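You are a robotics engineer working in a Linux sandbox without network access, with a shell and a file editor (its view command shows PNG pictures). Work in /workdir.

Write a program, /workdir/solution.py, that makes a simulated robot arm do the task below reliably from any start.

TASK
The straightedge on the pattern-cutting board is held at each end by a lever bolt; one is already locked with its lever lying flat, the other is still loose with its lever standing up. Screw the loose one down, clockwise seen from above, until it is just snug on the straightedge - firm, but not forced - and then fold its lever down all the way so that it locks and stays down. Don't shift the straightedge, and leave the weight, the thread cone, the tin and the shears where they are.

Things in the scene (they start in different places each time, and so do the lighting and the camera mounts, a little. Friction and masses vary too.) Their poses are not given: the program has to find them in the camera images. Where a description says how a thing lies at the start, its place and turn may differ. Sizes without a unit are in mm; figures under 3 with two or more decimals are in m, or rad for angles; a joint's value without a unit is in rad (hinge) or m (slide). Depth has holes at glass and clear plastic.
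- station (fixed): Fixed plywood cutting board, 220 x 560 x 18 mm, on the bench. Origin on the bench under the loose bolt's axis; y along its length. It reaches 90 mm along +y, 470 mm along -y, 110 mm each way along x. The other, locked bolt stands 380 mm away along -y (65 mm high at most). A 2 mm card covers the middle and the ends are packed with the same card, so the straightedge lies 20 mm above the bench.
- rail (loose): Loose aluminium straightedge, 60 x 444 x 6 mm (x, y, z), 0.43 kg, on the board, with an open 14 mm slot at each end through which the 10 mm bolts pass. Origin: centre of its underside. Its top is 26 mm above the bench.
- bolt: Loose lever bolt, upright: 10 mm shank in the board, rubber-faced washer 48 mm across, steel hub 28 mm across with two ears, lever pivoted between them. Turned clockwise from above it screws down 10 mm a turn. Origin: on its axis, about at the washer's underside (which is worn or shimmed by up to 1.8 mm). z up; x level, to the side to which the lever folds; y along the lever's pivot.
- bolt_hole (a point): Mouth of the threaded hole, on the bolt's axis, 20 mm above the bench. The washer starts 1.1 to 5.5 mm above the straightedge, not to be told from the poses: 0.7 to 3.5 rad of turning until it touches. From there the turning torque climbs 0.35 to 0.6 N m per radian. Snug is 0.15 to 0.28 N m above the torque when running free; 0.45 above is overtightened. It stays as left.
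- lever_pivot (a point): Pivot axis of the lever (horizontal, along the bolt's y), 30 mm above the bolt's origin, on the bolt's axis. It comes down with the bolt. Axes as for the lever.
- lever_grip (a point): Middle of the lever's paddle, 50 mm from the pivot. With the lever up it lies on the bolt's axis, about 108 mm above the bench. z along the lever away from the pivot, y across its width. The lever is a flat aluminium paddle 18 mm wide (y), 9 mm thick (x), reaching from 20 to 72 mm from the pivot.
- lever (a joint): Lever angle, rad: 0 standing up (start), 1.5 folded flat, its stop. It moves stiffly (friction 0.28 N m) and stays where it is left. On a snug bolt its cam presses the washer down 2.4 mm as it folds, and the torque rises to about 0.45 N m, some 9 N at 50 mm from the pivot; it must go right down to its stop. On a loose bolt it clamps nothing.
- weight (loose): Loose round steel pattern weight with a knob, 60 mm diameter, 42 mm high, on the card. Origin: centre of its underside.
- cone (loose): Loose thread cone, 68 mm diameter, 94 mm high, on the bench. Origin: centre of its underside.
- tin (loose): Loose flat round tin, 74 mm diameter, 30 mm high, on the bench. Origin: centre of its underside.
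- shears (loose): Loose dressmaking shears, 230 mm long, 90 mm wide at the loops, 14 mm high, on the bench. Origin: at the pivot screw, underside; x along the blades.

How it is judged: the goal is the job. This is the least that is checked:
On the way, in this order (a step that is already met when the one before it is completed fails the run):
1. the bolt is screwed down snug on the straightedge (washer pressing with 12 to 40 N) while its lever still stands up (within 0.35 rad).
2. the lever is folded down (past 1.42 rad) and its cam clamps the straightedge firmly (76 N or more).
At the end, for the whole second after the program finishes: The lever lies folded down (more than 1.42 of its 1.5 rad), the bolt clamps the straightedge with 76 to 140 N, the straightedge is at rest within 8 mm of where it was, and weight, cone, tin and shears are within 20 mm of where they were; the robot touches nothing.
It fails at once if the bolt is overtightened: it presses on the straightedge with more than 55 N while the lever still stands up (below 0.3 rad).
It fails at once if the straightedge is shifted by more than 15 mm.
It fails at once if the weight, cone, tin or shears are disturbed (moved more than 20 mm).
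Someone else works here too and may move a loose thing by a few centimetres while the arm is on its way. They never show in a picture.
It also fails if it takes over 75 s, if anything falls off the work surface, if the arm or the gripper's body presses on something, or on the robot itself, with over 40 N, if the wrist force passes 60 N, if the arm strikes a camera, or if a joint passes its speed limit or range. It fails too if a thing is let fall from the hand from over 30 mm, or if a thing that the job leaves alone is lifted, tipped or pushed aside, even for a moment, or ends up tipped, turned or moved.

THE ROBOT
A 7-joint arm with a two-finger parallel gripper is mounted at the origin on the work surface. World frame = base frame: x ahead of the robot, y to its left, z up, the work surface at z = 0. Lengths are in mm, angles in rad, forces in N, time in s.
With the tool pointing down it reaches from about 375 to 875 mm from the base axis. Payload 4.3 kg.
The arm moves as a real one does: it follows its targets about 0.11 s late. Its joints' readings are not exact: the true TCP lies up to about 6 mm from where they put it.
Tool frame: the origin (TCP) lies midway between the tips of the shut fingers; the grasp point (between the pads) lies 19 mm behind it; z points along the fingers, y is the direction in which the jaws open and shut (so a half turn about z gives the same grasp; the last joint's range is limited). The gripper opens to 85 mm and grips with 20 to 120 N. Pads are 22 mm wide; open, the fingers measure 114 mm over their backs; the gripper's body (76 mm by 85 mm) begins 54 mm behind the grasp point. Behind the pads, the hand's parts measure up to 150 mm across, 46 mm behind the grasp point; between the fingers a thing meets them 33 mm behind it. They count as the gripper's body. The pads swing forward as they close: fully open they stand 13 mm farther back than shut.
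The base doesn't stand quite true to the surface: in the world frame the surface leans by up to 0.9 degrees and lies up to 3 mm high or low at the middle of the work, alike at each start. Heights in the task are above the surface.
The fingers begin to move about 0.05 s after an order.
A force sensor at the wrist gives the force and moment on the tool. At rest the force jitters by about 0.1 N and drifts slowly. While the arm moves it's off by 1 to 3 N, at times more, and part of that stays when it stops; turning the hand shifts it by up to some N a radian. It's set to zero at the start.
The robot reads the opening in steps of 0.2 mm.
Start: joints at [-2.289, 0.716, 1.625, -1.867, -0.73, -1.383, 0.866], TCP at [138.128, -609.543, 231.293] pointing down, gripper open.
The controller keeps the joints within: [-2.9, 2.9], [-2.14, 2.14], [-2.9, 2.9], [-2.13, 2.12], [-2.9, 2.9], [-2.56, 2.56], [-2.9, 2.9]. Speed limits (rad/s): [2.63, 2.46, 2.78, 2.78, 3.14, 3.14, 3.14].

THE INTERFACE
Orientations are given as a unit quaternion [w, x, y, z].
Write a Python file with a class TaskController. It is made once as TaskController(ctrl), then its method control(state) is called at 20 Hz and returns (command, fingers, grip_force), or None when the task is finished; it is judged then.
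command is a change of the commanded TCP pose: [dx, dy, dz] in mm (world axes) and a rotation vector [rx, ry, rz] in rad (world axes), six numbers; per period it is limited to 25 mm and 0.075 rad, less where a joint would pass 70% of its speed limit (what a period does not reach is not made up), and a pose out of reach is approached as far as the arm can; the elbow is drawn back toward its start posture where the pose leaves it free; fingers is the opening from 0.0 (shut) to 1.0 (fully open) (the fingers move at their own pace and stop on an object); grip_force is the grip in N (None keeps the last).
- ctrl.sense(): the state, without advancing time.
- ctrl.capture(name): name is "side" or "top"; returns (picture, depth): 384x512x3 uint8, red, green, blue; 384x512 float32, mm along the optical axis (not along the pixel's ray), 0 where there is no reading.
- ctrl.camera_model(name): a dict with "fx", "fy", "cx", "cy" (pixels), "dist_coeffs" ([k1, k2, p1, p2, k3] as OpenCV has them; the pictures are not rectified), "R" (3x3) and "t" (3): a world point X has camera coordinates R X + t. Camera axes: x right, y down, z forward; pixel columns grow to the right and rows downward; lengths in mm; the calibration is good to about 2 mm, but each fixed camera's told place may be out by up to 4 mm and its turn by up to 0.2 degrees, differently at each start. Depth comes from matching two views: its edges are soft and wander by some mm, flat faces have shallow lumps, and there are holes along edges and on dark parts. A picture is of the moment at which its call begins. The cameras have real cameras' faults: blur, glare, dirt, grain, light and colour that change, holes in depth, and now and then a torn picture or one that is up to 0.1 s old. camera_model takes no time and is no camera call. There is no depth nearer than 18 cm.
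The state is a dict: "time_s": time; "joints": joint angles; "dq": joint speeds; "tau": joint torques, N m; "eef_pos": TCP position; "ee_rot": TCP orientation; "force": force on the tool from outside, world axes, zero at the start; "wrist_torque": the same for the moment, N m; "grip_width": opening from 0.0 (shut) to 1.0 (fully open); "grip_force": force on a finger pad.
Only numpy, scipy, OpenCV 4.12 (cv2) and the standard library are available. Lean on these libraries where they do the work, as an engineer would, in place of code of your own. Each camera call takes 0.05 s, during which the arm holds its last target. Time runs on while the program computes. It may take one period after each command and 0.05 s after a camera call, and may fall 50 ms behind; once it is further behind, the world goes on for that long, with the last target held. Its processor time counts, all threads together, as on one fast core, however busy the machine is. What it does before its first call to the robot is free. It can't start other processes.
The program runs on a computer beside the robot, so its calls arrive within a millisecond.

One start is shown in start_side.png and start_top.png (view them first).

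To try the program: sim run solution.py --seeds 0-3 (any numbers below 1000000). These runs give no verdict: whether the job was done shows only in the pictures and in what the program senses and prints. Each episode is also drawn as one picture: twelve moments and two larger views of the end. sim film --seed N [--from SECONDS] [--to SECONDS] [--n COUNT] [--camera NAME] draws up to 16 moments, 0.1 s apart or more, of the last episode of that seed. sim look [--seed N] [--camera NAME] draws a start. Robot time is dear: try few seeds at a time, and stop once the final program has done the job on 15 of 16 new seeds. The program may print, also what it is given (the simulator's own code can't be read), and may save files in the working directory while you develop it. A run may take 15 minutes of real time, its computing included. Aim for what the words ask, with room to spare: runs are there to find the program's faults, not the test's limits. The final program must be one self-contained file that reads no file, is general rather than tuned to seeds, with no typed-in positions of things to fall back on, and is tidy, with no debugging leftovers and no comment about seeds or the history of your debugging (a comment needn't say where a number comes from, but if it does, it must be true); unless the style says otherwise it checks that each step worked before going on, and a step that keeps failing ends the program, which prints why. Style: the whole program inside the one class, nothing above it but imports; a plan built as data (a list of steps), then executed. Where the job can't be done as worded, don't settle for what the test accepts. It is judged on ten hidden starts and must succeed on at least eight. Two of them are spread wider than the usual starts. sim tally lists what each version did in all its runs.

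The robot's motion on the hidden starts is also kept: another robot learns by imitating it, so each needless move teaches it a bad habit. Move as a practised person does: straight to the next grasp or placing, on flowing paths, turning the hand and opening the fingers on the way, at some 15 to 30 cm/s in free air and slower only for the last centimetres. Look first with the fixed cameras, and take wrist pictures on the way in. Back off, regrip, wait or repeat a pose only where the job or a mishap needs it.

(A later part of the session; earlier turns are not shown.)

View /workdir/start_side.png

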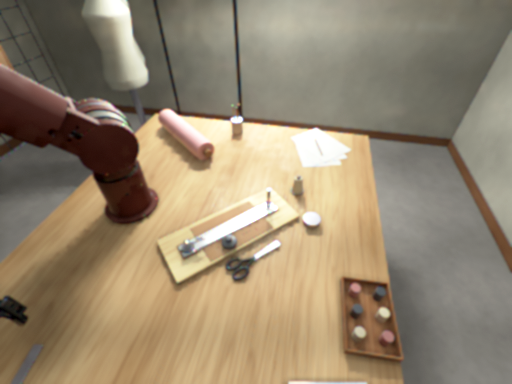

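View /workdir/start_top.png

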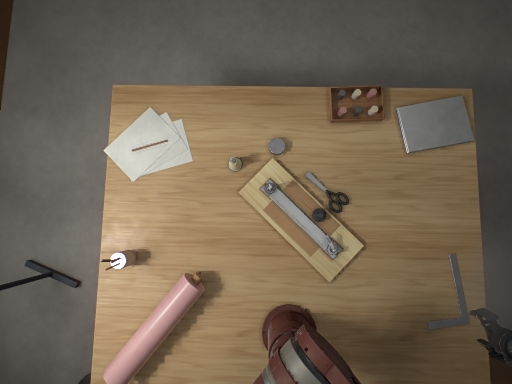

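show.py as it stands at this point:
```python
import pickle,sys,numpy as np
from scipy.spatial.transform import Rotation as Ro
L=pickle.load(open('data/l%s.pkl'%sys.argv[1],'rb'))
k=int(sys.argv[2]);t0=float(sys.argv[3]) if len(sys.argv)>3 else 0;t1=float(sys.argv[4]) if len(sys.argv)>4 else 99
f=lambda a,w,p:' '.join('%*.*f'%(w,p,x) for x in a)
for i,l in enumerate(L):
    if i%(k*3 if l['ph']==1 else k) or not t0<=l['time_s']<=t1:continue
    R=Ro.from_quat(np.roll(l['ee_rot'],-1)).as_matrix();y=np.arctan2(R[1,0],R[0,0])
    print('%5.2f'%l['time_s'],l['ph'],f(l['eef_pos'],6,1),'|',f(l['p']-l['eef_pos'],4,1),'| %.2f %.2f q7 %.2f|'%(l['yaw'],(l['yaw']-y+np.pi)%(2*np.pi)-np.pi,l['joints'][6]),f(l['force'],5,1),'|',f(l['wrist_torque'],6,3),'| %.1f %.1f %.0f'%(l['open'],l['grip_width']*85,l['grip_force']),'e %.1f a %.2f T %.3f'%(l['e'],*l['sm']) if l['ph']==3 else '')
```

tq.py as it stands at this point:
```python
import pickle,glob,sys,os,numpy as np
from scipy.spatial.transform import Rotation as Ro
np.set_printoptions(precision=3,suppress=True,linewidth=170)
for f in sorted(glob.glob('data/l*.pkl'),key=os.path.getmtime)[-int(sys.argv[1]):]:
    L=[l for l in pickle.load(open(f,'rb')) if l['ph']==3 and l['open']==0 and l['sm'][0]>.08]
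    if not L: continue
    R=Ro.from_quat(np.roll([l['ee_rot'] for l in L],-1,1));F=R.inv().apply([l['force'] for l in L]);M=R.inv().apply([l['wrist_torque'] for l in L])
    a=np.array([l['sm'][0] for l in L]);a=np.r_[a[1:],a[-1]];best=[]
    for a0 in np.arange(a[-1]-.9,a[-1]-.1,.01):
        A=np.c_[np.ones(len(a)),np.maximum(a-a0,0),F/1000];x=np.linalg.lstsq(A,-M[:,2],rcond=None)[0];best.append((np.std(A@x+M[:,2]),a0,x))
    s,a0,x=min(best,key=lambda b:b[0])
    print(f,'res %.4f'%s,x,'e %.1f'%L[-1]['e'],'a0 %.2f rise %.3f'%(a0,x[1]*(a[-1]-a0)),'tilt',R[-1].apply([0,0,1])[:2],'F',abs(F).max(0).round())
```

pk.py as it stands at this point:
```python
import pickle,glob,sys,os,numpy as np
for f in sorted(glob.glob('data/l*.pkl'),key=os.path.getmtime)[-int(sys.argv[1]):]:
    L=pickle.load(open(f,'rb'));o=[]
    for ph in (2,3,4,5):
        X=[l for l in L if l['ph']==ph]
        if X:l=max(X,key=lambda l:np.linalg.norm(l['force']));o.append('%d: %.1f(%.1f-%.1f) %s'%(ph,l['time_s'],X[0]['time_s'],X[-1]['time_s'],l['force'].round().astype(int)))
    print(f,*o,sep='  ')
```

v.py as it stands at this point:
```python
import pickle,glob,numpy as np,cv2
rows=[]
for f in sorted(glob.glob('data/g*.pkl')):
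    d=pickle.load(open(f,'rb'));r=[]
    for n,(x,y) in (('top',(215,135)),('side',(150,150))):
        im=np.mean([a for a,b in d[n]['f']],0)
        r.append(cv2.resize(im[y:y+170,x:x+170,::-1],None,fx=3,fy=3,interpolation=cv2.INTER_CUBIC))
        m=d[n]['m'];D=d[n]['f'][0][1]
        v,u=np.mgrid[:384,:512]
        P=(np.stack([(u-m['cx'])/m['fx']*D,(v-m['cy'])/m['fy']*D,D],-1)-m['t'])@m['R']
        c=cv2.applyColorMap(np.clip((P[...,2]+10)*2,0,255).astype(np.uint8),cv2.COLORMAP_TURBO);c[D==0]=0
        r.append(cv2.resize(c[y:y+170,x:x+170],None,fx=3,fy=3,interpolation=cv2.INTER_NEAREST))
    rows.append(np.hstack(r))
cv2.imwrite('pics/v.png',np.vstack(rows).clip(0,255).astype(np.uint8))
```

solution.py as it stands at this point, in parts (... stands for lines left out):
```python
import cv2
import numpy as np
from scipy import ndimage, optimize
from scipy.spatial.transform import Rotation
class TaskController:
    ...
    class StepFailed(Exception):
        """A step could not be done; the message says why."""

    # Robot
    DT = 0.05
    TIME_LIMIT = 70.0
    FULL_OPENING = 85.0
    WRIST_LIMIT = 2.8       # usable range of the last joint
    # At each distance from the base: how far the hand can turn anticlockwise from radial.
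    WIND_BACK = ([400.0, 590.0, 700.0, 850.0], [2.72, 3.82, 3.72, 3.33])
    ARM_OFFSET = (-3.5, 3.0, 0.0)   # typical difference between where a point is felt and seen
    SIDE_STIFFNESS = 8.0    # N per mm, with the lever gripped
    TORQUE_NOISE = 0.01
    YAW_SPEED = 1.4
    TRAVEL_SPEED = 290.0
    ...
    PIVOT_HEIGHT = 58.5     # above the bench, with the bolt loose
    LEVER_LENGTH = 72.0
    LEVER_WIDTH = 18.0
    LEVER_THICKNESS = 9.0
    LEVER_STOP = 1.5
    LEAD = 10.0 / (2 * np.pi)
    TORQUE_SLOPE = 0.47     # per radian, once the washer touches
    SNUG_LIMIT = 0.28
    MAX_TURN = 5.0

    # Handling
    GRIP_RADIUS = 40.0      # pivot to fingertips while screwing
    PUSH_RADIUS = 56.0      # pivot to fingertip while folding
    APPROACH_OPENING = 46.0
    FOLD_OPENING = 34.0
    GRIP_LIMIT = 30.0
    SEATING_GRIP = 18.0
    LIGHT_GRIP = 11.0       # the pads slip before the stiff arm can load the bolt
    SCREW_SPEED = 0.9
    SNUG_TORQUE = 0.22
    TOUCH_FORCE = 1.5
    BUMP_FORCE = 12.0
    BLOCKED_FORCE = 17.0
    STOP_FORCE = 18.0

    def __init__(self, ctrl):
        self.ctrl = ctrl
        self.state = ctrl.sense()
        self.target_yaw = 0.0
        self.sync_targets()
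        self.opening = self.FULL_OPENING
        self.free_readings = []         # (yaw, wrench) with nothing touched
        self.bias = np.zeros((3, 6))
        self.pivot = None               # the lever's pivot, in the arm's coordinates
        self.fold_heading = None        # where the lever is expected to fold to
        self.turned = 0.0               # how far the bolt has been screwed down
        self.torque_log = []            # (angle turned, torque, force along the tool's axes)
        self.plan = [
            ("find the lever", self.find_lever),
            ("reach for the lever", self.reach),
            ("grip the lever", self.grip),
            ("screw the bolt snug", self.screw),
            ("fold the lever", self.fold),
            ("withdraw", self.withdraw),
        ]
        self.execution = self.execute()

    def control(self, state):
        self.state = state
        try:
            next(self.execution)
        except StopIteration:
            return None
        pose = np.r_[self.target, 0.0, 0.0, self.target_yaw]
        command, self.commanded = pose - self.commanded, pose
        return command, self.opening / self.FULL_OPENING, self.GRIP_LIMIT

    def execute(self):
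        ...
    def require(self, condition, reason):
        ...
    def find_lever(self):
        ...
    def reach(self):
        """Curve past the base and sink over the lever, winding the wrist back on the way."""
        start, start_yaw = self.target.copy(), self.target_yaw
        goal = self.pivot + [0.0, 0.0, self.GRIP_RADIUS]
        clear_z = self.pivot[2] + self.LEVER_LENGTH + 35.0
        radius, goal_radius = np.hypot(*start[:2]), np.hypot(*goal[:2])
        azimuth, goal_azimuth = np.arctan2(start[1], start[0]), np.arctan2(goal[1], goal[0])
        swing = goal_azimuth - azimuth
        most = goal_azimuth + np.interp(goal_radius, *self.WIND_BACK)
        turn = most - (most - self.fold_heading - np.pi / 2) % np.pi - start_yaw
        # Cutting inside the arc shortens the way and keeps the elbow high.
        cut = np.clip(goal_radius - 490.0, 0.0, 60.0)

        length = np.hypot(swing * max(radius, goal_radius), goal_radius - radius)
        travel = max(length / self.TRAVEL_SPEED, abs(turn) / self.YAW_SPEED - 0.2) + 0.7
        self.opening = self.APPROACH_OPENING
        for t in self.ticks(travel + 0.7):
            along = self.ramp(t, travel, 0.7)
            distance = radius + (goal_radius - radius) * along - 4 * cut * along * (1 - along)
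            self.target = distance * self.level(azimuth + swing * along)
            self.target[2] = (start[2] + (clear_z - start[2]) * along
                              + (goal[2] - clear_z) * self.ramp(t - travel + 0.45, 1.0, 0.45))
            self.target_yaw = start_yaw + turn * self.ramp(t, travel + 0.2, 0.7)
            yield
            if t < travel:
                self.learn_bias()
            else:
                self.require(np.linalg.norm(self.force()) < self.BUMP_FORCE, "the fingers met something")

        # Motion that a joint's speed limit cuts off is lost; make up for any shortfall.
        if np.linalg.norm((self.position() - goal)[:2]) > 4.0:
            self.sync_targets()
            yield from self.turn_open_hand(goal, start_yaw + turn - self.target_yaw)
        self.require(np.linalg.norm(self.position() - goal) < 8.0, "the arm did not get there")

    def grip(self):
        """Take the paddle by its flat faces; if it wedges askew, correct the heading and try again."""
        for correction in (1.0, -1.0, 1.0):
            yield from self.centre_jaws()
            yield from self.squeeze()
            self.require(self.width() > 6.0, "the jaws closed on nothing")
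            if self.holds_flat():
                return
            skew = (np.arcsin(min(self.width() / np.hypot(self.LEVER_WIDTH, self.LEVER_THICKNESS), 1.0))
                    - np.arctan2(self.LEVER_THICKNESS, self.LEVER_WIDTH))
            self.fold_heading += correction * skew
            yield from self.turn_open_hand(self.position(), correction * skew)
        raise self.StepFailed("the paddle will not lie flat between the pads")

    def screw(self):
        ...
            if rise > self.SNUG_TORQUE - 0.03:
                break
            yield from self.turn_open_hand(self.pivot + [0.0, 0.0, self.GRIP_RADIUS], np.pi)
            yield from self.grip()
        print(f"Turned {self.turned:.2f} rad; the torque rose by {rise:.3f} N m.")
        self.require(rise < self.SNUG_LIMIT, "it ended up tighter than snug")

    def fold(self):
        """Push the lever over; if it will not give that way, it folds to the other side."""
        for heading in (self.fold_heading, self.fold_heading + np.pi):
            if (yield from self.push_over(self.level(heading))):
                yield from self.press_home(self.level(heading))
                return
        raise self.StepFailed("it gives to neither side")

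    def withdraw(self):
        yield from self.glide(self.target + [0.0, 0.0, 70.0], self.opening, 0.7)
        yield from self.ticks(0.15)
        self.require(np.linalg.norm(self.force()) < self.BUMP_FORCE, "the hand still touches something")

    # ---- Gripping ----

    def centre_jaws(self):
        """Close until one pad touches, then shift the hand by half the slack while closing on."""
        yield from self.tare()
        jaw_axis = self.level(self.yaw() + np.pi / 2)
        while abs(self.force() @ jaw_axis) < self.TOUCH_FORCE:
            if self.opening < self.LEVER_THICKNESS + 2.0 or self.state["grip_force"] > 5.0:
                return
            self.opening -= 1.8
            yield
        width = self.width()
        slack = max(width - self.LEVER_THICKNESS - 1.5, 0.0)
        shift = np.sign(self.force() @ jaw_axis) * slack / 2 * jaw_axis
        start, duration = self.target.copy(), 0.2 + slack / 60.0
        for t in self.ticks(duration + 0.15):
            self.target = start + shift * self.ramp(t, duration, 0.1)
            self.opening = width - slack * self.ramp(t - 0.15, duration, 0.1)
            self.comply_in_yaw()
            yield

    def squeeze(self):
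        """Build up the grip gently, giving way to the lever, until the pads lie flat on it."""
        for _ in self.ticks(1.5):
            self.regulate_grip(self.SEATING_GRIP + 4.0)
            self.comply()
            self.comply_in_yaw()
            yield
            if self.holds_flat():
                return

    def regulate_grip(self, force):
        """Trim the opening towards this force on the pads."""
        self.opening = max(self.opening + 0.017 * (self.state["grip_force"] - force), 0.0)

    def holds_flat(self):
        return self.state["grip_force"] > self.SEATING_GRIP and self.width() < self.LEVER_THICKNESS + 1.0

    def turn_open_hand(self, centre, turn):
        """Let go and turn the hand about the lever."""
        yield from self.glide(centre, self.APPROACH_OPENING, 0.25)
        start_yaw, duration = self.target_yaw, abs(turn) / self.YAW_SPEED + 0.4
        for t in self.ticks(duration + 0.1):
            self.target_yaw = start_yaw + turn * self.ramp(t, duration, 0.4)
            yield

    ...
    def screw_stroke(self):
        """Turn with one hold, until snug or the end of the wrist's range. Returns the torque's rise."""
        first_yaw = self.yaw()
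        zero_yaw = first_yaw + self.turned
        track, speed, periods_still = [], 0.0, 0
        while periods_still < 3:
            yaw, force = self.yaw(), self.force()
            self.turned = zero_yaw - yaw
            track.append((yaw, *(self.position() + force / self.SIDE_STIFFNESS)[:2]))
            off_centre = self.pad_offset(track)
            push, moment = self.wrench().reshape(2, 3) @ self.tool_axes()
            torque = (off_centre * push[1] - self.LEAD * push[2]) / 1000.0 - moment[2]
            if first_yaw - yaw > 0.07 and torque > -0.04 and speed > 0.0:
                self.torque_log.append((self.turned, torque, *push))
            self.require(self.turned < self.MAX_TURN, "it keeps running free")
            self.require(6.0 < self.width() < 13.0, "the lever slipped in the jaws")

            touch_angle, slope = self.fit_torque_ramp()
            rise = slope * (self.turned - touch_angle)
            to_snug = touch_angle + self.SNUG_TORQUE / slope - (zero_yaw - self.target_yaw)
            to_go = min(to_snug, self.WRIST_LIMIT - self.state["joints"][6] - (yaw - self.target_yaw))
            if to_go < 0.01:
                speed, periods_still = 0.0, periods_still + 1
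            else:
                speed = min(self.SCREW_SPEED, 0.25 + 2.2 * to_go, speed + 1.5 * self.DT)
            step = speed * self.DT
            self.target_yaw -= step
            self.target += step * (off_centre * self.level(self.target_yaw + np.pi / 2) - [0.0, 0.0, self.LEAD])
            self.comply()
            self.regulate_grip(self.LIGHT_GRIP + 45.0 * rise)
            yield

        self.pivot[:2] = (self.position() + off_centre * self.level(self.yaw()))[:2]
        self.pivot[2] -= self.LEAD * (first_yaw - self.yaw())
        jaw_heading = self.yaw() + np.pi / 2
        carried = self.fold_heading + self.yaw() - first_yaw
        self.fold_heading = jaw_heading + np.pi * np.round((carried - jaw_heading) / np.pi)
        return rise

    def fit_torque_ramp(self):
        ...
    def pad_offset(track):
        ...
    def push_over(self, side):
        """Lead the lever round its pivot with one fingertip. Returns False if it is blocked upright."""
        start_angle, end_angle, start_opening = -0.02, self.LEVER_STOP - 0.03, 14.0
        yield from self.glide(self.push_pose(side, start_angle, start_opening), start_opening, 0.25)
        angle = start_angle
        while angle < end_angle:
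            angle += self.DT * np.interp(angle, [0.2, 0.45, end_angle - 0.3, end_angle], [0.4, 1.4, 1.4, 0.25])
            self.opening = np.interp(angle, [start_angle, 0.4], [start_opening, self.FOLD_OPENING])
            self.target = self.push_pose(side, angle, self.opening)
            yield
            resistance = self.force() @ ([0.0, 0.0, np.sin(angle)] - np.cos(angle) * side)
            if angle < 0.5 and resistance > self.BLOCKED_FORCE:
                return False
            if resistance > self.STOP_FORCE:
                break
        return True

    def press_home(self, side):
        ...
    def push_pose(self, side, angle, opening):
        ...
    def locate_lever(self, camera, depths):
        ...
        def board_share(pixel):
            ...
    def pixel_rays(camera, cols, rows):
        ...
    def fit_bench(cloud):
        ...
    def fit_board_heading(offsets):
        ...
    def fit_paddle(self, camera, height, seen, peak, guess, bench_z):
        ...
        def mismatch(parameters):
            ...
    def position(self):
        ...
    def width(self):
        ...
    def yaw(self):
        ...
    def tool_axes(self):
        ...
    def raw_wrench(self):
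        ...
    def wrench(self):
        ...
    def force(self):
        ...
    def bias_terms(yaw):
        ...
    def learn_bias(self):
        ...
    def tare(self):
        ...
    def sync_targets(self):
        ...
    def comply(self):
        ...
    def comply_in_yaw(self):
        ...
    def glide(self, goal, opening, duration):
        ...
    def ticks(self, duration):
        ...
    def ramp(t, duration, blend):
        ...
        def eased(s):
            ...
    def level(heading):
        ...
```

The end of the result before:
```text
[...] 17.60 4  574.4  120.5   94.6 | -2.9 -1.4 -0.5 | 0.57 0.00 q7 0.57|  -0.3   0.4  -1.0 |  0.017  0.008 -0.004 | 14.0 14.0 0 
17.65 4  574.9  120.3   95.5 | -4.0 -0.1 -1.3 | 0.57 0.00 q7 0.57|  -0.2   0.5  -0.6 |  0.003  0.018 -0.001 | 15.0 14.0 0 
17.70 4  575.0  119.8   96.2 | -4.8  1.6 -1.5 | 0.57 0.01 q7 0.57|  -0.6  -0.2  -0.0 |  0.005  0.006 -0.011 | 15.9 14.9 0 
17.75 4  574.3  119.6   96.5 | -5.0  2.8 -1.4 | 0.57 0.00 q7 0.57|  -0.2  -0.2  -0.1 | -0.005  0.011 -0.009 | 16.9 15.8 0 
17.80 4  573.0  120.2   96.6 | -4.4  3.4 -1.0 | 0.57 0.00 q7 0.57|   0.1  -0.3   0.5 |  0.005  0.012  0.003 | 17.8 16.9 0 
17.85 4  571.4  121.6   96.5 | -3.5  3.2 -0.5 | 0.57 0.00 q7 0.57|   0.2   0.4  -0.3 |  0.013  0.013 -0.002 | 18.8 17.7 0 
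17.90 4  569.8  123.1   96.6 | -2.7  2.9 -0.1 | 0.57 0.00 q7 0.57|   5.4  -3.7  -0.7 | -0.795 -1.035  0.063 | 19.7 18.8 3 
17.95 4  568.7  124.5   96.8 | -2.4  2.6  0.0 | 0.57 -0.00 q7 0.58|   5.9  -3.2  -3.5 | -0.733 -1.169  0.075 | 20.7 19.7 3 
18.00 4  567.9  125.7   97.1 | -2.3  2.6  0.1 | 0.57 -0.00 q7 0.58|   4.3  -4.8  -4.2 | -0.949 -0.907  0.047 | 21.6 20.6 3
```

```bash
cd /workdir; cat > ed.py <<'E'
s=open('solution.py').read()
def rep(a,b):
    global s
    assert s.count(a)==1,a
    s=s.replace(a,b)
rep("for correction in (1.0, -1.0, 1.0):","for _ in range(4):")
rep("self.fold_heading += correction * skew","self.fold_heading += skew")
rep("self.position(), correction * skew","self.position(), skew")
rep("            skew = (np","            # A clockwise skew is taken up while squeezing, so what remains is anticlockwise.\n            skew = (np")
rep("self.glide(centre, self.APPROACH_OPENING, 0.25)","self.glide(centre, max(self.opening, self.CLEAR_OPENING), 0.25)")
s=s.replace("FOLD_OPENING","CLEAR_OPENING")
rep("CLEAR_OPENING = 34.0","CLEAR_OPENING = 34.0    # room for the lever to turn or tilt between the pads")
open('solution.py','w').write(s)
E
python3 ed.py; sed -i "s/l\['open'\]==0/l['open']<9.6/" tq.py
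cat > inj.txt <<'E'
    def locate_lever(s,c,d):
        p,h=super().locate_lever(c,d)
        dp,dh={103653:((0,0,0),.6),125239:((0,0,0),-.6),91599:((0,0,-6),np.pi),124552:((7,8,0),0),121296:((-7,-7,4),np.pi),137925:((0,0,0),-1.3)}[s.k]
        print(' inject',dp,dh);return p+dp,h+dh
E
cat solution.py tail.txt inj.txt > stress.py; sim run stress.py --seeds 2,4,8,5,7,1 | grep -v -E "drawn|printed"; python3 tq.py 6; python3 pk.py 6
```

```text
seed 2: ran (22.0 s)
  peaks (forces smoothed over 0.04 s; joint_speed as a share of its limit): {'wrist_N': 37.0, 'joint_speed': 0.42}
     inject (0, 0, 0) 0.6
     OPEN TURN 1 [ 3.6 -2.6 -0.1] -0.01 46.0
     r 542 D 1.52 q7 -0.81 [-0.29  0.53  0.9  -2.11 -0.6  -0.78 -0.81]
     OPEN TURN 2 [0. 0. 0.] 0.47 16.2
     OPEN TURN 2 [0. 0. 0.] 0.69 18.4
     OPEN TURN 2 [0. 0. 0.] 0.62 17.7
     OPEN TURN 2 [0. 0. 0.] 0.06 10.1
    Stopped: could not grip the lever: the paddle will not lie flat between the pads.
     log 103653
seed 4: ran (15.1 s, 0.05 s of it while the program computed)
  peaks (forces smoothed over 0.04 s; joint_speed as a share of its limit): {'wrist_N': 30.33, 'joint_speed': 0.31}
     inject (0, 0, 0) -0.6
     r 502 D 0.25 q7 0.25 [-0.09  0.47  0.56 -2.13 -0.4  -0.66  0.25]
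     grip w 8.8 dyaw -0.01 t 7.2
     stroke e 1.4 touch 1.39 slope 0.55
    Turned 1.78 rad; the torque rose by 0.215 N m.
     true-seen [ 0.4  2.8 -2.8] head 3.41 q7 1.72
    The lever stopped at about 1.55 rad under 28 N.
    Done: the bolt is snug and its lever is locked.
     log 125239
seed 8: ran (16.4 s)
  peaks (forces smoothed over 0.04 s; joint_speed as a share of its limit): {'wrist_N': 38.8, 'joint_speed': 0.29}
     inject (0, 0, -6) 3.141592653589793
     r 569 D 1.00 q7 -0.11 [-0.34  0.66  1.21 -2.12 -0.8  -0.94 -0.11]
     grip w 8.8 dyaw -0.00 t 7.7
     stroke e -1.4 touch 1.71 slope 0.48
    Turned 2.16 rad; the torque rose by 0.215 N m.
     true-seen [-1.5 -0.7 -3.5] head 0.84 q7 1.71
     WRONG SIDE
    The lever stopped at about 1.47 rad under 26 N.
    Done: the bolt is snug and its lever is locked.
     log 91599
seed 5: ran (15.2 s, 0.05 s of it while the program computed)
  peaks (forces smoothed over 0.04 s; joint_speed as a share of its limit): {'wrist_N': 29.49, 'joint_speed': 0.35}
     inject (7, 8, 0) 0
     r 615 D 3.54 q7 -2.44 [-0.68  1.08  1.7  -2.05 -1.08 -1.46 -2.44]
     grip w 8.5 dyaw -0.00 t 7.3
     stroke e 10.0 touch 1.17 slope 0.48
    Turned 1.62 rad; the torque rose by 0.216 N m.
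     true-seen [-5.8 -9.  -2.6] head 3.75 q7 -1.03
    The lever stopped at about 1.55 rad under 28 N.
    Done: the bolt is snug and its lever is locked.
     log 124552
seed 7: stopped at 11.59 s: the force at the wrist passed 60 N (11.59 s)
  peaks (forces smoothed over 0.04 s; joint_speed as a share of its limit): {'wrist_N': 61.63, 'joint_speed': 0.48}
     inject (-7, -7, 4) 3.141592653589793
     r 581 D 3.52 q7 -2.48 [-0.62  0.83  1.51 -2.12 -0.92 -1.17 -2.48]
     grip w 8.8 dyaw -0.00 t 7.0
     stroke e -11.3 touch 1.51 slope 0.25
    Turned 2.41 rad; the torque rose by 0.225 N m.
     true-seen [ 4.4  9.8 -3.8] head -0.16 q7 -0.37
     WRONG SIDE
seed 1: ran (23.75 s, 0.05 s of it while the program computed)
  peaks (forces smoothed over 0.04 s; joint_speed as a share of its limit): {'wrist_N': 33.66, 'joint_speed': 0.41}
     inject (0, 0, 0) -1.3
     r 709 D 2.52 q7 -1.61 [-0.47  1.1   1.55 -1.72 -1.11 -1.48 -1.61]
     OPEN TURN 2 [0. 0. 0.] 0.57 17.3
     OPEN TURN 2 [0. 0. 0.] 0.66 18.2
     grip w 8.5 dyaw 1.23 t 15.6
     stroke e -4.2 touch 1.55 slope 0.48
    Turned 2.00 rad; the torque rose by 0.218 N m.
     true-seen [ 4.2 -4.  -3.2] head -2.65 q7 -0.97
    The lever stopped at about 1.54 rad under 31 N.
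    Done: the bolt is snug and its lever is locked.
     log 137925
6 run
data/l116820.pkl res 0.0109 [0.033 0.396 0.823 0.742 1.421] e 0.4 a0 3.16 rise 0.198 tilt [-0.004 -0.005] F [10.  7. 17.]
data/l124552.pkl res 0.0102 [ 0.05   0.53  -0.582 -9.349 -2.769] e 10.0 a0 1.16 rise 0.228 tilt [ 0.    -0.001] F [4. 8. 5.]
data/l125239.pkl res 0.0065 [ 0.03   0.582  1.889 -2.717  0.592] e 1.4 a0 1.40 rise 0.210 tilt [0.003 0.   ] F [3. 4. 7.]
data/l91599.pkl res 0.0073 [0.029 0.488 0.737 1.221 0.948] e -1.4 a0 1.72 rise 0.205 tilt [-0.004 -0.004] F [ 9. 11. 25.]
data/l137925.pkl res 0.0069 [ 0.038  0.496 -0.959  2.984  2.411] e -4.2 a0 1.58 rise 0.198 tilt [ 0.001 -0.002] F [ 4. 13.  7.]
data/l116820.pkl  2: 7.0(5.3-7.2) [-4  3  7]  3: 7.7(7.3-17.4) [ 7 -3 18]  4: 20.0(17.4-20.1) [-5  0 28]  5: 20.1(20.1-20.9) [-5  0 27]
data/l124552.pkl  2: 6.5(5.5-7.3) [ 3 -3  2]  3: 8.2(7.3-9.7) [ 4 -7 -3]  4: 12.8(9.8-12.8) [-8 -6 28]  5: 12.9(12.9-13.7) [-8 -6 28]
data/l125239.pkl  2: 7.2(5.4-7.2) [ 2 -8 -5]  3: 7.2(7.2-9.8) [ 1 -9 -5]  4: 12.7(9.8-12.8) [-10  -3  29]  5: 12.8(12.8-13.6) [-10  -3  28]
data/l91599.pkl  2: 7.2(5.8-7.7) [-6  5  0]  3: 10.7(7.7-10.7) [ -4  -6 -25]  4: 11.6(10.8-14.1) [-31 -26   7]  5: 14.1(14.1-14.9) [-2 -2 26]
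data/l103653.pkl  2: 15.6(6.3-20.5) [  0  -2 -38]
data/l137925.pkl  2: 7.3(6.0-15.6) [ -3  -3 -20]  3: 16.2(15.7-18.4) [-10   9  -1]  4: 21.4(18.5-21.4) [-13  -8  31]  5: 21.4(21.4-22.2) [-13  -8  31]
```

```bash
cd /workdir; python3 show.py 103653 2 4.9 9.2; python3 show.py 91599 1 11.1 11.9
```

```text
 4.90 1  510.4  164.7  135.3 |  3.8 -3.4 -14.2 | 1.82 -0.00 q7 -0.81|   0.0  -0.9  -0.9 | -0.034 -0.014  0.006 | 46.0 46.0 0 
 5.20 1  509.3  165.3  106.2 |  4.9 -3.9 -3.0 | 1.82 -0.01 q7 -0.82|   0.1  -0.3  -1.8 |  0.000 -0.008  0.005 | 46.0 46.0 0 
 5.50 1  511.4  164.1  103.4 | -0.5 -0.2 -0.3 | 1.83 0.00 q7 -0.81|  -0.8  -0.2  -0.8 | -0.011 -0.013  0.005 | 46.0 46.0 0 
 5.80 1  519.1  160.1  103.8 | -4.9  1.3 -0.8 | 1.83 0.01 q7 -0.82|   0.4  -0.5  -0.7 | -0.035 -0.019 -0.000 | 46.0 46.0 0 
 6.10 1  518.7  158.0  103.0 | -4.5  3.4 -0.0 | 1.82 0.01 q7 -0.82|  -0.1  -0.2  -0.9 | -0.019 -0.013  0.009 | 46.0 46.0 0 
 6.30 2  518.6  157.3  103.0 | -4.4  4.1  0.1 | 1.82 0.01 q7 -0.81|   0.3  -0.4  -0.8 | -0.033 -0.013  0.015 | 46.0 46.0 0 
 6.40 2  518.5  157.3  103.0 | -4.3  4.1  0.1 | 1.82 0.01 q7 -0.81|   0.0  -0.4  -0.8 | -0.025 -0.016  0.005 | 46.0 46.0 0 
 6.50 2  518.4  157.5  103.0 | -4.2  3.9  0.1 | 1.82 0.01 q7 -0.81|  -0.1  -0.2  -0.1 |  0.020 -0.003 -0.006 | 42.4 44.2 0 
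 6.60 2  518.2  157.9  103.0 | -4.0  3.4  0.1 | 1.82 0.01 q7 -0.81|  -2.4  -1.4   1.6 | -0.190  0.429  0.008 | 38.8 40.7 1 
 6.70 2  517.9  158.1  102.9 | -4.9  3.0  0.1 | 1.82 0.01 q7 -0.81|  -1.4  -1.2  -0.9 | -0.203  0.246  0.009 | 40.7 40.7 1 
 6.80 2  516.4  157.3  102.7 | -5.9  3.2  0.4 | 1.82 0.01 q7 -0.82|   1.0   0.3  -0.2 |  0.009  0.004 -0.011 | 40.3 40.7 0 
 6.90 2  514.2  156.7  102.7 | -6.1  3.2  0.4 | 1.82 0.01 q7 -0.83|  -0.1  -0.0   0.2 |  0.018  0.012 -0.001 | 35.7 38.3 0 
 7.00 2  512.9  156.0  103.5 | -7.2  3.3 -0.5 | 1.82 0.01 q7 -0.84|   0.4  -0.2   0.0 |  0.006 -0.007 -0.007 | 30.7 33.3 0 
 7.10 2  511.3  156.1  104.5 | -8.0  2.6 -1.5 | 1.82 0.01 q7 -0.86|  -0.1  -0.1   0.2 | -0.012  0.012 -0.011 | 25.7 28.2 0 
 7.20 2  508.9  156.7  104.7 | -8.1  1.4 -1.7 | 1.82 0.01 q7 -0.87|  -0.6  -0.7   0.3 | -0.111  0.113  0.004 | 20.7 23.4 0 
 7.30 2  505.7  156.1  104.0 | -6.2  1.7 -1.0 | 1.82 0.01 q7 -0.88|   2.1   0.5   6.5 |  0.173 -0.409 -0.048 | 15.7 18.4 5 
 7.40 2  504.7  155.5  104.1 | -5.2  2.3 -1.1 | 1.80 -0.01 q7 -0.89|   6.1   3.4  11.4 |  0.790 -1.296 -0.118 | 11.1 16.9 29 
 7.50 2  504.1  155.7  104.0 | -4.6  2.1 -1.0 | 1.78 -0.02 q7 -0.88|   8.6   3.0  13.7 |  0.724 -1.768 -0.043 | 10.5 16.9 29 
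 7.60 2  503.3  155.8  103.7 | -3.3  2.1 -0.3 | 1.77 -0.01 q7 -0.86|  11.4   2.8  29.2 |  0.708 -2.304 -0.081 | 10.7 16.9 30 
 7.70 2  502.8  155.2  103.4 | -2.2  2.8  0.5 | 1.74 -0.03 q7 -0.85|  11.4   2.5  27.5 |  0.645 -2.371 -0.119 | 11.0 16.9 29 
 7.80 2  502.7  155.5  103.5 | -1.6  2.7  0.9 | 1.70 -0.04 q7 -0.83|  11.4   2.7  19.2 |  0.666 -2.464 -0.075 | 11.2 16.6 29 
 7.90 2  503.1  155.6  103.8 | -1.4  2.7  1.0 | 1.69 -0.01 q7 -0.80|   9.3   1.7   4.5 |  0.499 -2.028 -0.017 | 11.5 16.4 29 
 8.00 2  503.5  155.4  103.9 | -1.4  3.0  0.8 | 1.69 0.00 q7 -0.80|   8.2   2.4  -5.1 |  0.507 -1.641 -0.003 | 11.7 16.4 29 
 8.10 2  503.7  155.5  104.0 | -1.1  3.0  0.6 | 1.69 0.00 q7 -0.79|   7.7   2.0  -8.4 |  0.381 -1.496  0.006 | 12.0 16.4 29 
 8.20 2  503.9  155.6  104.1 | -1.0  3.0  0.4 | 1.69 0.00 q7 -0.79|   6.6   1.5 -12.7 |  0.275 -1.257  0.005 | 12.2 16.4 29 
 8.30 2  504.2  155.7  104.2 | -1.0  3.0 -0.0 | 1.69 0.00 q7 -0.79|   5.2   1.1 -18.9 |  0.101 -0.976  0.008 | 12.5 16.2 30 
 8.40 2  504.3  155.8  104.2 | -0.9  2.9 -0.4 | 1.69 0.01 q7 -0.79|   4.8   0.7 -18.4 |  0.027 -0.871  0.032 | 12.7 16.2 30 
 8.50 2  504.7  155.9  104.0 | -1.0  2.8 -0.6 | 1.69 0.01 q7 -0.79|   3.1  -0.2  -9.5 | -0.076 -0.505  0.004 | 13.0 16.2 30 
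 8.60 2  505.5  155.9  103.9 | -1.7  2.8 -0.6 | 1.69 0.01 q7 -0.79|  -0.3  -0.4  -1.3 | -0.121  0.239  0.022 | 13.3 16.2 31 
 8.70 2  506.3  156.1  103.7 | -2.6  2.6 -0.3 | 1.69 0.01 q7 -0.79|  -4.2  -1.2  10.5 | -0.321  1.059  0.013 | 13.6 16.2 33 
 8.80 2  506.6  156.0  103.6 | -3.1  2.6 -0.0 | 1.69 0.01 q7 -0.79|  -5.4  -1.1  14.2 | -0.293  1.259  0.016 | 14.0 16.2 33 
 8.90 2  506.6  156.0  103.6 | -3.4  2.6  0.3 | 1.69 0.01 q7 -0.79|  -5.4  -1.1  14.1 | -0.286  1.271  0.018 | 14.4 16.2 33 
 9.00 2  506.6  156.0  103.6 | -3.7  2.5  0.5 | 1.69 0.01 q7 -0.79|  -5.4  -1.1  14.2 | -0.287  1.266  0.017 | 14.7 16.2 33 
 9.10 2  506.6  156.2  103.6 | -2.5  1.6  0.4 | 1.69 0.01 q7 -0.79|  -0.1  -0.1   0.2 |  0.012  0.002 -0.008 | 34.0 22.1 0 
 9.20 2  507.0  156.1  103.7 | -0.5 -0.0 -0.1 | 1.69 0.01 q7 -0.79|  -0.0   0.1  -0.6 |  0.018  0.019 -0.006 | 34.0 33.7 0 
11.10 4  516.8  242.3   94.7 |  1.3  0.8 -0.2 | -0.74 0.00 q7 1.72|  -5.1  -7.5  -6.2 | -1.530  0.879  0.065 | 16.9 16.0 5 
11.15 4  516.7  242.9   94.8 |  2.3  1.2  0.1 | -0.74 0.00 q7 1.72|  -3.3  -8.0  -4.6 | -1.690  0.542  0.061 | 17.8 16.9 4 
11.20 4  516.8  243.5   95.2 |  3.1  1.6  0.2 | -0.74 0.00 q7 1.72|  -4.5  -7.2  -3.8 | -1.520  0.709  0.053 | 18.8 17.7 4 
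11.25 4  517.1  244.2   95.9 |  3.7  2.0 -0.1 | -0.74 0.00 q7 1.72|  -6.9  -7.2  -5.7 | -1.499  1.237  0.040 | 19.7 18.8 5 
11.30 4  517.9  245.0   96.7 |  3.9  2.2 -0.5 | -0.74 0.00 q7 1.72|  -8.9  -8.7  -7.0 | -1.801  1.636  0.037 | 20.7 19.7 6 
11.35 4  518.8  246.0   97.3 |  4.0  2.3 -0.7 | -0.74 0.00 q7 1.72| -11.2 -11.7  -9.7 | -2.214  2.076  0.037 | 21.6 20.6 8 
11.40 4  519.5  246.8   97.7 |  4.2  2.6 -0.8 | -0.74 0.00 q7 1.73| -13.0 -13.2 -10.2 | -2.582  2.451  0.035 | 22.6 21.7 9 
11.45 4  520.1  247.5   97.8 |  4.5  3.0 -0.6 | -0.74 0.00 q7 1.73| -14.8 -14.3 -10.7 | -2.829  2.689  0.033 | 23.5 22.6 10 
11.50 4  520.7  248.1   97.9 |  3.4  1.7 -0.8 | -0.74 0.00 q7 1.73| -15.2 -16.0 -13.8 | -3.040  2.837  0.026 | 14.0 23.6 11 
11.55 4  520.9  248.3   97.8 |  0.3 -1.8 -1.7 | -0.74 0.00 q7 1.73| -25.3 -24.8   2.9 | -4.945  4.887 -0.036 | 14.0 18.0 18 
11.60 4  521.0  247.7   97.8 | -4.3 -6.1 -3.2 | -0.74 0.00 q7 1.73| -30.7 -26.1   6.6 | -5.320  6.079 -0.057 | 14.0 14.7 21 
11.65 4  520.0  245.5   97.3 | -6.3 -7.3 -3.7 | -0.74 0.00 q7 1.74| -23.8 -15.7  25.3 | -3.301  4.787 -0.057 | 14.0 14.5 15 
11.70 4  518.4  243.6   96.3 | -5.2 -5.9 -2.9 | -0.74 0.00 q7 1.74| -13.2 -10.8  11.0 | -2.147  2.533  0.014 | 14.0 14.2 9 
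11.75 4  516.4  242.4   95.4 | -4.1 -5.7 -1.9 | -0.74 0.00 q7 1.74|  -4.4  -5.5   6.4 | -1.224  0.889  0.029 | 15.0 14.0 4 
11.80 4  514.4  241.2   95.0 | -3.0 -5.6 -1.0 | -0.74 0.00 q7 1.74|  -0.7  -0.0   1.2 |  0.015  0.046 -0.004 | 15.9 14.9 0 
11.85 4  513.0  240.0   95.2 | -2.5 -5.4 -0.7 | -0.74 0.00 q7 1.74|  -0.5   0.7   1.2 |  0.007  0.031 -0.003 | 16.9 15.8 0 
11.90 4  512.3  238.9   95.8 | -2.7 -5.2 -0.9 | -0.74 0.00 q7 1.74|  -0.7   0.4   1.3 |  0.025  0.029 -0.006 | 17.8 16.9 0
```

```bash
cd /workdir; cat > ed.py <<'E'
s=open('solution.py').read()
def rep(a,b):
    global s
    assert s.count(a)==1,a
    s=s.replace(a,b)
rep('''        # Motion that a joint's speed limit cuts off is lost; make up for any shortfall.
        if np.linalg.norm((self.position() - goal)[:2]) > 4.0:
            self.sync_targets()
''','''        # Motion that a joint's speed limit cuts off is lost; once at rest, make up the shortfall.
        if np.linalg.norm(self.position() - goal) > self.ARRIVED:
            yield from self.ticks(0.7)
        if np.linalg.norm(self.position() - goal) > self.ARRIVED:
            self.sync_targets()
''')
rep('''        self.require(np.linalg.norm(self.position() - goal) < 8.0,''','''            self.require(np.linalg.norm(self.position() - goal) < self.ARRIVED,''')
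rep("    APPROACH_OPENING = 46.0\n","    ARRIVED = 7.0\n    APPROACH_OPENING = 50.0\n")
rep('''            yield from self.centre_jaws()
''','''            first_yaw = self.target_yaw
            yield from self.centre_jaws()
''')
rep("            # A clockwise skew is taken up while squeezing, so what remains is anticlockwise.\n","")
rep('''            self.fold_heading += skew
''','''            if self.target_yaw < first_yaw - 0.03:      # the paddle pulled the hand clockwise
                skew = -skew
            self.fold_heading += skew
''')
rep('''        shift = np.sign(self.force() @ jaw_axis) * slack / 2 * jaw_axis
''','''        lag = (self.target - self.position()) @ jaw_axis
        shift = (np.sign(self.force() @ jaw_axis) * slack / 2 - lag) * jaw_axis
''')
rep('''        """Trim the opening towards this force on the pads."""
        self.opening = max(self.opening + 0.017 * (self.state["grip_force"] - force), 0.0)
''','''        """Trim the opening towards this force on the pads, without letting the paddle prise them apart."""
        widest = max(self.opening - 0.3, self.LEVER_THICKNESS)
        self.opening = np.clip(self.opening + 0.017 * (self.state["grip_force"] - force), 0.0, widest)
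''')
rep("GRIP_LIMIT = 30.0","GRIP_LIMIT = 35.0")
rep("            self.regulate_grip(self.LIGHT_GRIP + 45.0 * rise)\n","""            held_width = min(self.LEVER_WIDTH, (self.LEVER_WIDTH + self.PAD_WIDTH) / 2 - abs(off_centre))
            self.regulate_grip(self.LIGHT_GRIP + 900.0 * rise / held_width)
""")
rep("    WRIST_LIMIT =","    PAD_WIDTH = 22.0\n    WRIST_LIMIT =")
rep("BLOCKED_FORCE = 17.0","BLOCKED_FORCE = 16.0")
i=s.index("    def fold(self)");j=s.index("    def withdraw")
s=s[:i]+'''    def fold(self):
        """Push the lever over; if it will not give that way, it folds to the other side."""
        side, opening = self.level(self.fold_heading), self.LEVER_THICKNESS + 5.0
        yield from self.glide(self.push_pose(side, 0.0, opening), opening, 0.25)
        if not (yield from self.push_over(side)):
            side = -side
            yield from self.glide(self.push_pose(side, 0.0, self.CLEAR_OPENING) - 3.0 * side, self.CLEAR_OPENING, 0.7)
            self.require((yield from self.push_over(side)), "it gives to neither side")
        yield from self.press_home(side)

'''+s[j:]
rep("self.push_pose(side, 0.0, opening), opening, 0.25)","self.push_pose(side, self.PUSH_START, opening), opening, 0.2)")
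rep("            side = -side\n            yield from self.glide(self.push_pose(side, 0.0, self.CLEAR_OPENING) - 3.0 * side, self.CLEAR_OPENING, 0.7)","            side, opening = -side, self.CLEAR_OPENING\n            yield from self.glide(self.push_pose(side, self.PUSH_START, opening), opening, 0.7)")
rep("    ARRIVED =","    PUSH_START = -0.04      # lever angle at which the push begins, just clear of the paddle\n    ARRIVED =")
rep('''        start_angle, end_angle, start_opening = -0.02, self.LEVER_STOP - 0.03, 14.0
        yield from self.glide(self.push_pose(side, start_angle, start_opening), start_opening, 0.25)
        angle = start_angle
''','''        angle, end_angle, start_opening = self.PUSH_START, self.LEVER_STOP - 0.03, self.opening
''')
rep("[start_angle, 0.4]","[self.PUSH_START, 0.4]")
open('solution.py','w').write(s)
E
python3 ed.py; cat solution.py tail.txt inj.txt > stress.py; sim run stress.py --seeds 2,7 | grep -v -E "drawn|printed"; python3 tq.py 2; python3 pk.py 2
```

```text
seed 2: ran (29.35 s)
  peaks (forces smoothed over 0.04 s; joint_speed as a share of its limit): {'wrist_N': 47.67, 'joint_speed': 0.41}
     inject (0, 0, 0) 0.6
     r 536 D 1.52 q7 -0.82 [-0.28  0.52  0.91 -2.13 -0.59 -0.77 -0.82]
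     OPEN TURN 2 [0. 0. 0.] 0.49 16.4
     OPEN TURN 2 [0. 0. 0.] 0.62 17.7
     OPEN TURN 2 [0. 0. 0.] 0.62 17.7
     grip w 8.5 dyaw 1.65 t 19.8
     stroke e 0.8 touch 1.03 slope 0.53
    Turned 1.43 rad; the torque rose by 0.215 N m.
     true-seen [-8.6 -1.  -2.3] head 0.48 q7 -1.33
     WRONG SIDE
    The lever stopped at about 1.63 rad under 28 N.
    Done: the bolt is snug and its lever is locked.
     log 103653
seed 7: ran (18.1 s, 0.05 s of it while the program computed)
  peaks (forces smoothed over 0.04 s; joint_speed as a share of its limit): {'wrist_N': 30.11, 'joint_speed': 0.48}
     inject (-7, -7, 4) 3.141592653589793
     r 581 D 3.52 q7 -2.48 [-0.62  0.83  1.51 -2.12 -0.92 -1.17 -2.48]
     grip w 8.8 dyaw -0.00 t 7.2
     stroke e -12.6 touch 1.58 slope 0.30
    Turned 2.30 rad; the torque rose by 0.217 N m.
     true-seen [ 6.8  9.6 -3.7] head -0.05 q7 -0.46
     WRONG SIDE
    The lever stopped at about 1.66 rad under 26 N.
    Done: the bolt is snug and its lever is locked.
     log 121296
2 run
data/l121296.pkl res 0.0086 [ 0.042  0.321  1.845 13.076  1.309] e -12.6 a0 1.60 rise 0.218 tilt [-0.002 -0.001] F [10. 12. 13.]
data/l103653.pkl res 0.0066 [ 0.022  0.54   0.314 -1.281  1.632] e 0.8 a0 1.03 rise 0.216 tilt [-0.002 -0.002] F [ 3.  4. 16.]
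data/l121296.pkl  2: 7.2(5.5-7.2) [-1  1  2]  3: 7.9(7.2-10.6) [-2 10 13]  4: 11.8(10.6-15.8) [-27   1 -15]  5: 15.8(15.8-16.6) [-11  -2  26]
data/l103653.pkl  2: 11.7(5.5-19.8) [  1  -5 -50]  3: 19.9(19.9-22.1) [ -4  -3 -28]  4: 26.9(22.1-27.0) [-9 -5 28]  5: 27.1(27.1-27.9) [-9 -4 28]
```

```bash
cd /workdir; cat > ed.py <<'E'
s=open('solution.py').read()
def rep(a,b):
    global s
    assert s.count(a)==1,a
    s=s.replace(a,b)
rep("            first_yaw = self.target_yaw\n","")
rep('''            if self.target_yaw < first_yaw - 0.03:      # the paddle pulled the hand clockwise
                skew = -skew
            self.fold_heading += skew
            yield from self.turn_open_hand(self.position(), skew)
''','''            # The pads turn the bolt clockwise easily, so a wedged paddle mostly lies clockwise of them.
            self.fold_heading -= skew
            yield from self.turn_open_hand(self.position(), -skew)
''')
rep("    GRIP_LIMIT = 35.0\n    SEATING_GRIP = 18.0\n","    SEATING_GRIP = 20.0\n    FIRM_GRIP = 35.0\n")
rep("self.FULL_OPENING, self.GRIP_LIMIT","self.FULL_OPENING, self.grip_limit")
rep("        self.free_readings = []","        self.grip_limit = self.SEATING_GRIP\n        self.free_readings = []")
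rep("        for _ in range(4):\n","        self.grip_limit = self.SEATING_GRIP\n        for _ in range(4):\n")
rep("        track, speed, periods_still","        self.grip_limit = self.FIRM_GRIP\n        track, speed, periods_still")
rep("until the pads lie flat on it.","until it lies flat or is wedged.")
rep('''            if self.holds_flat():
                return

    def regulate''','''            if self.holds_flat() or (self.holds() and self.width() > self.WEDGED_WIDTH):
                return

    def regulate''')
rep('''    def holds_flat(self):
        return self.state["grip_force"] > self.SEATING_GRIP and''','''    def holds(self):
        return self.state["grip_force"] > 0.75 * self.SEATING_GRIP

    def holds_flat(self):
        return self.holds() and''')
rep("self.width() < 13.0","self.width() < self.WEDGED_WIDTH")
rep("    SEATING_GRIP =","    WEDGED_WIDTH = 14.0     # opening at which the paddle sits well askew\n    SEATING_GRIP =")
open('solution.py','w').write(s)
E
python3 ed.py; cat solution.py tail.txt inj.txt > stress.py; sim run stress.py --seeds 2 | grep -v -E "drawn|printed"; cat solution.py tail.txt > dev.py; sim run dev.py --seeds 10-13 | grep -v -E "drawn|printed"; python3 tq.py 5; python3 pk.py 5
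cat > endv.py <<'E'
import pickle,glob,sys,os,numpy as np,cv2
ims=[]
for f in sorted(glob.glob('data/l*.pkl'),key=os.path.getmtime)[-12:]:
    m,fr,pv,h=pickle.load(open(f,'rb'))[-1]['side'];c=m['R']@pv+m['t'];u,v=int(c[0]/c[2]*m['fx']+m['cx']),int(c[1]/c[2]*m['fy']+m['cy'])
    im=np.mean([a for a,b in fr],0)[v-30:v+24,u-27:u+27,::-1]
    S=np.array([b for a,b in fr]);D=S.sum(0)/np.maximum((S>0).sum(0),1);vv,uu=np.mgrid[:384,:512]
    P=(np.stack([(uu-m['cx'])/m['fx']*D,(vv-m['cy'])/m['fy']*D,D],-1)-m['t'])@m['R']
    cm=cv2.applyColorMap(np.clip(P[...,2]*2.5,0,255).astype(np.uint8),cv2.COLORMAP_TURBO);cm[D==0]=0
    ims.append(cv2.resize(np.hstack([im/im.max()*255,cm[v-30:v+24,u-27:u+27]]),None,fx=5,fy=5,interpolation=cv2.INTER_CUBIC))
cv2.imwrite('pics/v.png',np.vstack([np.hstack(ims[i:i+3]) for i in range(0,12,3)]).clip(0,255).astype(np.uint8))
E
python3 endv.py
```

View /workdir/pics/v.png

```text
seed 2: ran (18.7 s)
  peaks (forces smoothed over 0.04 s; joint_speed as a share of its limit): {'wrist_N': 28.15, 'joint_speed': 0.37}
     inject (0, 0, 0) 0.6
     r 536 D 1.52 q7 -0.82 [-0.28  0.52  0.91 -2.13 -0.59 -0.77 -0.82]
     OPEN TURN 2 [0. 0. 0.] -0.57 17.3
     grip w 8.8 dyaw -0.65 t 9.7
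     stroke e 2.2 touch 1.86 slope 0.54
    Turned 2.26 rad; the torque rose by 0.217 N m.
     true-seen [-7.3  0.2 -3.6] head -2.66 q7 1.64
    The lever stopped at about 1.61 rad under 27 N.
    Done: the bolt is snug and its lever is locked.
     log 103653
1 run
seed 10: ran (14.45 s)
  peaks (forces smoothed over 0.04 s; joint_speed as a share of its limit): {'wrist_N': 29.45, 'joint_speed': 0.27}
     r 652 D 0.95 q7 0.05 [-0.91  1.01  1.55 -1.92 -1.04 -1.37  0.05]
     grip w 8.8 dyaw -0.03 t 6.5
     stroke e 4.9 touch 1.65 slope 0.51
    Turned 2.07 rad; the torque rose by 0.213 N m.
     true-seen [ 2.5  3.9 -3.3] head 3.51 q7 1.97
    The lever stopped at about 1.51 rad under 28 N.
    Done: the bolt is snug and its lever is locked.
     log 94591
seed 11: ran (14.65 s)
  peaks (forces smoothed over 0.04 s; joint_speed as a share of its limit): {'wrist_N': 31.94, 'joint_speed': 0.36}
     r 633 D 3.61 q7 -2.54 [-0.9   1.1   1.69 -1.99 -1.1  -1.48 -2.54]
     grip w 9.4 dyaw -0.00 t 6.8
     stroke e -6.6 touch 1.41 slope 0.53
    Turned 1.81 rad; the torque rose by 0.216 N m.
     true-seen [ 5.5  2.9 -2.9] head 3.39 q7 -0.91
    The lever stopped at about 1.55 rad under 29 N.
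    Done: the bolt is snug and its lever is locked.
     log 139927
seed 12: ran (14.95 s, 0.05 s of it while the program computed)
  peaks (forces smoothed over 0.04 s; joint_speed as a share of its limit): {'wrist_N': 28.36, 'joint_speed': 0.31}
     r 627 D 3.02 q7 -1.94 [-0.75  1.08  1.67 -2.01 -1.09 -1.45 -1.94]
     grip w 8.8 dyaw -0.00 t 6.8
     stroke e 2.7 touch 1.80 slope 0.59
    Turned 2.16 rad; the torque rose by 0.212 N m.
     true-seen [-2.9  0.3 -3.4] head -3.67 q7 -0.02
    The lever stopped at about 1.48 rad under 27 N.
    Done: the bolt is snug and its lever is locked.
     log 111633
seed 13: ran (15.3 s, 0.05 s of it while the program computed)
  peaks (forces smoothed over 0.04 s; joint_speed as a share of its limit): {'wrist_N': 27.68, 'joint_speed': 0.36}
     r 493 D 0.91 q7 -0.45 [-0.07  0.45  0.52 -2.13 -0.36 -0.65 -0.45]
     grip w 8.5 dyaw -0.08 t 7.5
     stroke e -0.1 touch 0.88 slope 0.52
    Turned 1.30 rad; the torque rose by 0.218 N m.
     true-seen [-3.4 -0.5 -2.1] head -1.81 q7 0.67
    The lever stopped at about 1.63 rad under 26 N.
    Done: the bolt is snug and its lever is locked.
     log 131174
4 run
data/l103653.pkl res 0.0079 [ 0.033  0.545 -2.101 -5.312  0.758] e 2.2 a0 1.86 rise 0.207 tilt [0.001 0.   ] F [ 4. 15. 21.]
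data/l139927.pkl res 0.0101 [ 0.044  0.595 -1.689  5.431  2.13 ] e -6.6 a0 1.43 rise 0.208 tilt [ 0.001 -0.001] F [3. 6. 4.]
data/l111633.pkl res 0.0076 [ 0.031  0.681  0.    -1.37  -0.931] e 2.7 a0 1.82 rise 0.211 tilt [ 0.001 -0.001] F [1. 2. 6.]
data/l94591.pkl res 0.0072 [ 0.045  0.541  0.773 -3.773  0.049] e 4.9 a0 1.66 rise 0.205 tilt [ 0.001 -0.   ] F [ 3.  5. 15.]
data/l131174.pkl res 0.0099 [ 0.053  0.569  3.173 -0.717 -0.137] e -0.1 a0 0.90 rise 0.211 tilt [0.005 0.001] F [ 4.  2. 17.]
data/l103653.pkl  2: 6.8(5.5-9.7) [  9  -1 -10]  3: 12.8(9.8-12.8) [-13  -8  21]  4: 16.3(12.9-16.4) [-8 -3 27]  5: 16.4(16.4-17.2) [-8 -3 27]
data/l139927.pkl  2: 6.8(5.3-6.8) [0 0 2]  3: 7.7(6.8-9.3) [-1  6 -4]  4: 12.3(9.4-12.3) [-13   0  29]  5: 12.4(12.3-13.2) [-13   0  29]
data/l111633.pkl  2: 6.5(5.3-6.8) [ 1  1 -3]  3: 9.6(6.9-9.8) [ 0  2 -6]  4: 12.6(9.9-12.6) [-12   3  27]  5: 12.8(12.7-13.4) [-12   2  27]
data/l94591.pkl  2: 6.3(4.8-6.5) [-1  0  3]  3: 9.3(6.5-9.3) [  0  -3 -15]  4: 12.1(9.4-12.1) [-9  2 28]  5: 12.2(12.2-12.9) [-10   2  28]
data/l131174.pkl  2: 7.0(5.4-7.5) [-3  1  8]  3: 9.5(7.5-9.5) [-2  0 17]  4: 12.9(9.6-12.9) [-4 -7 26]  5: 13.1(13.0-13.8) [-4 -7 26]
```

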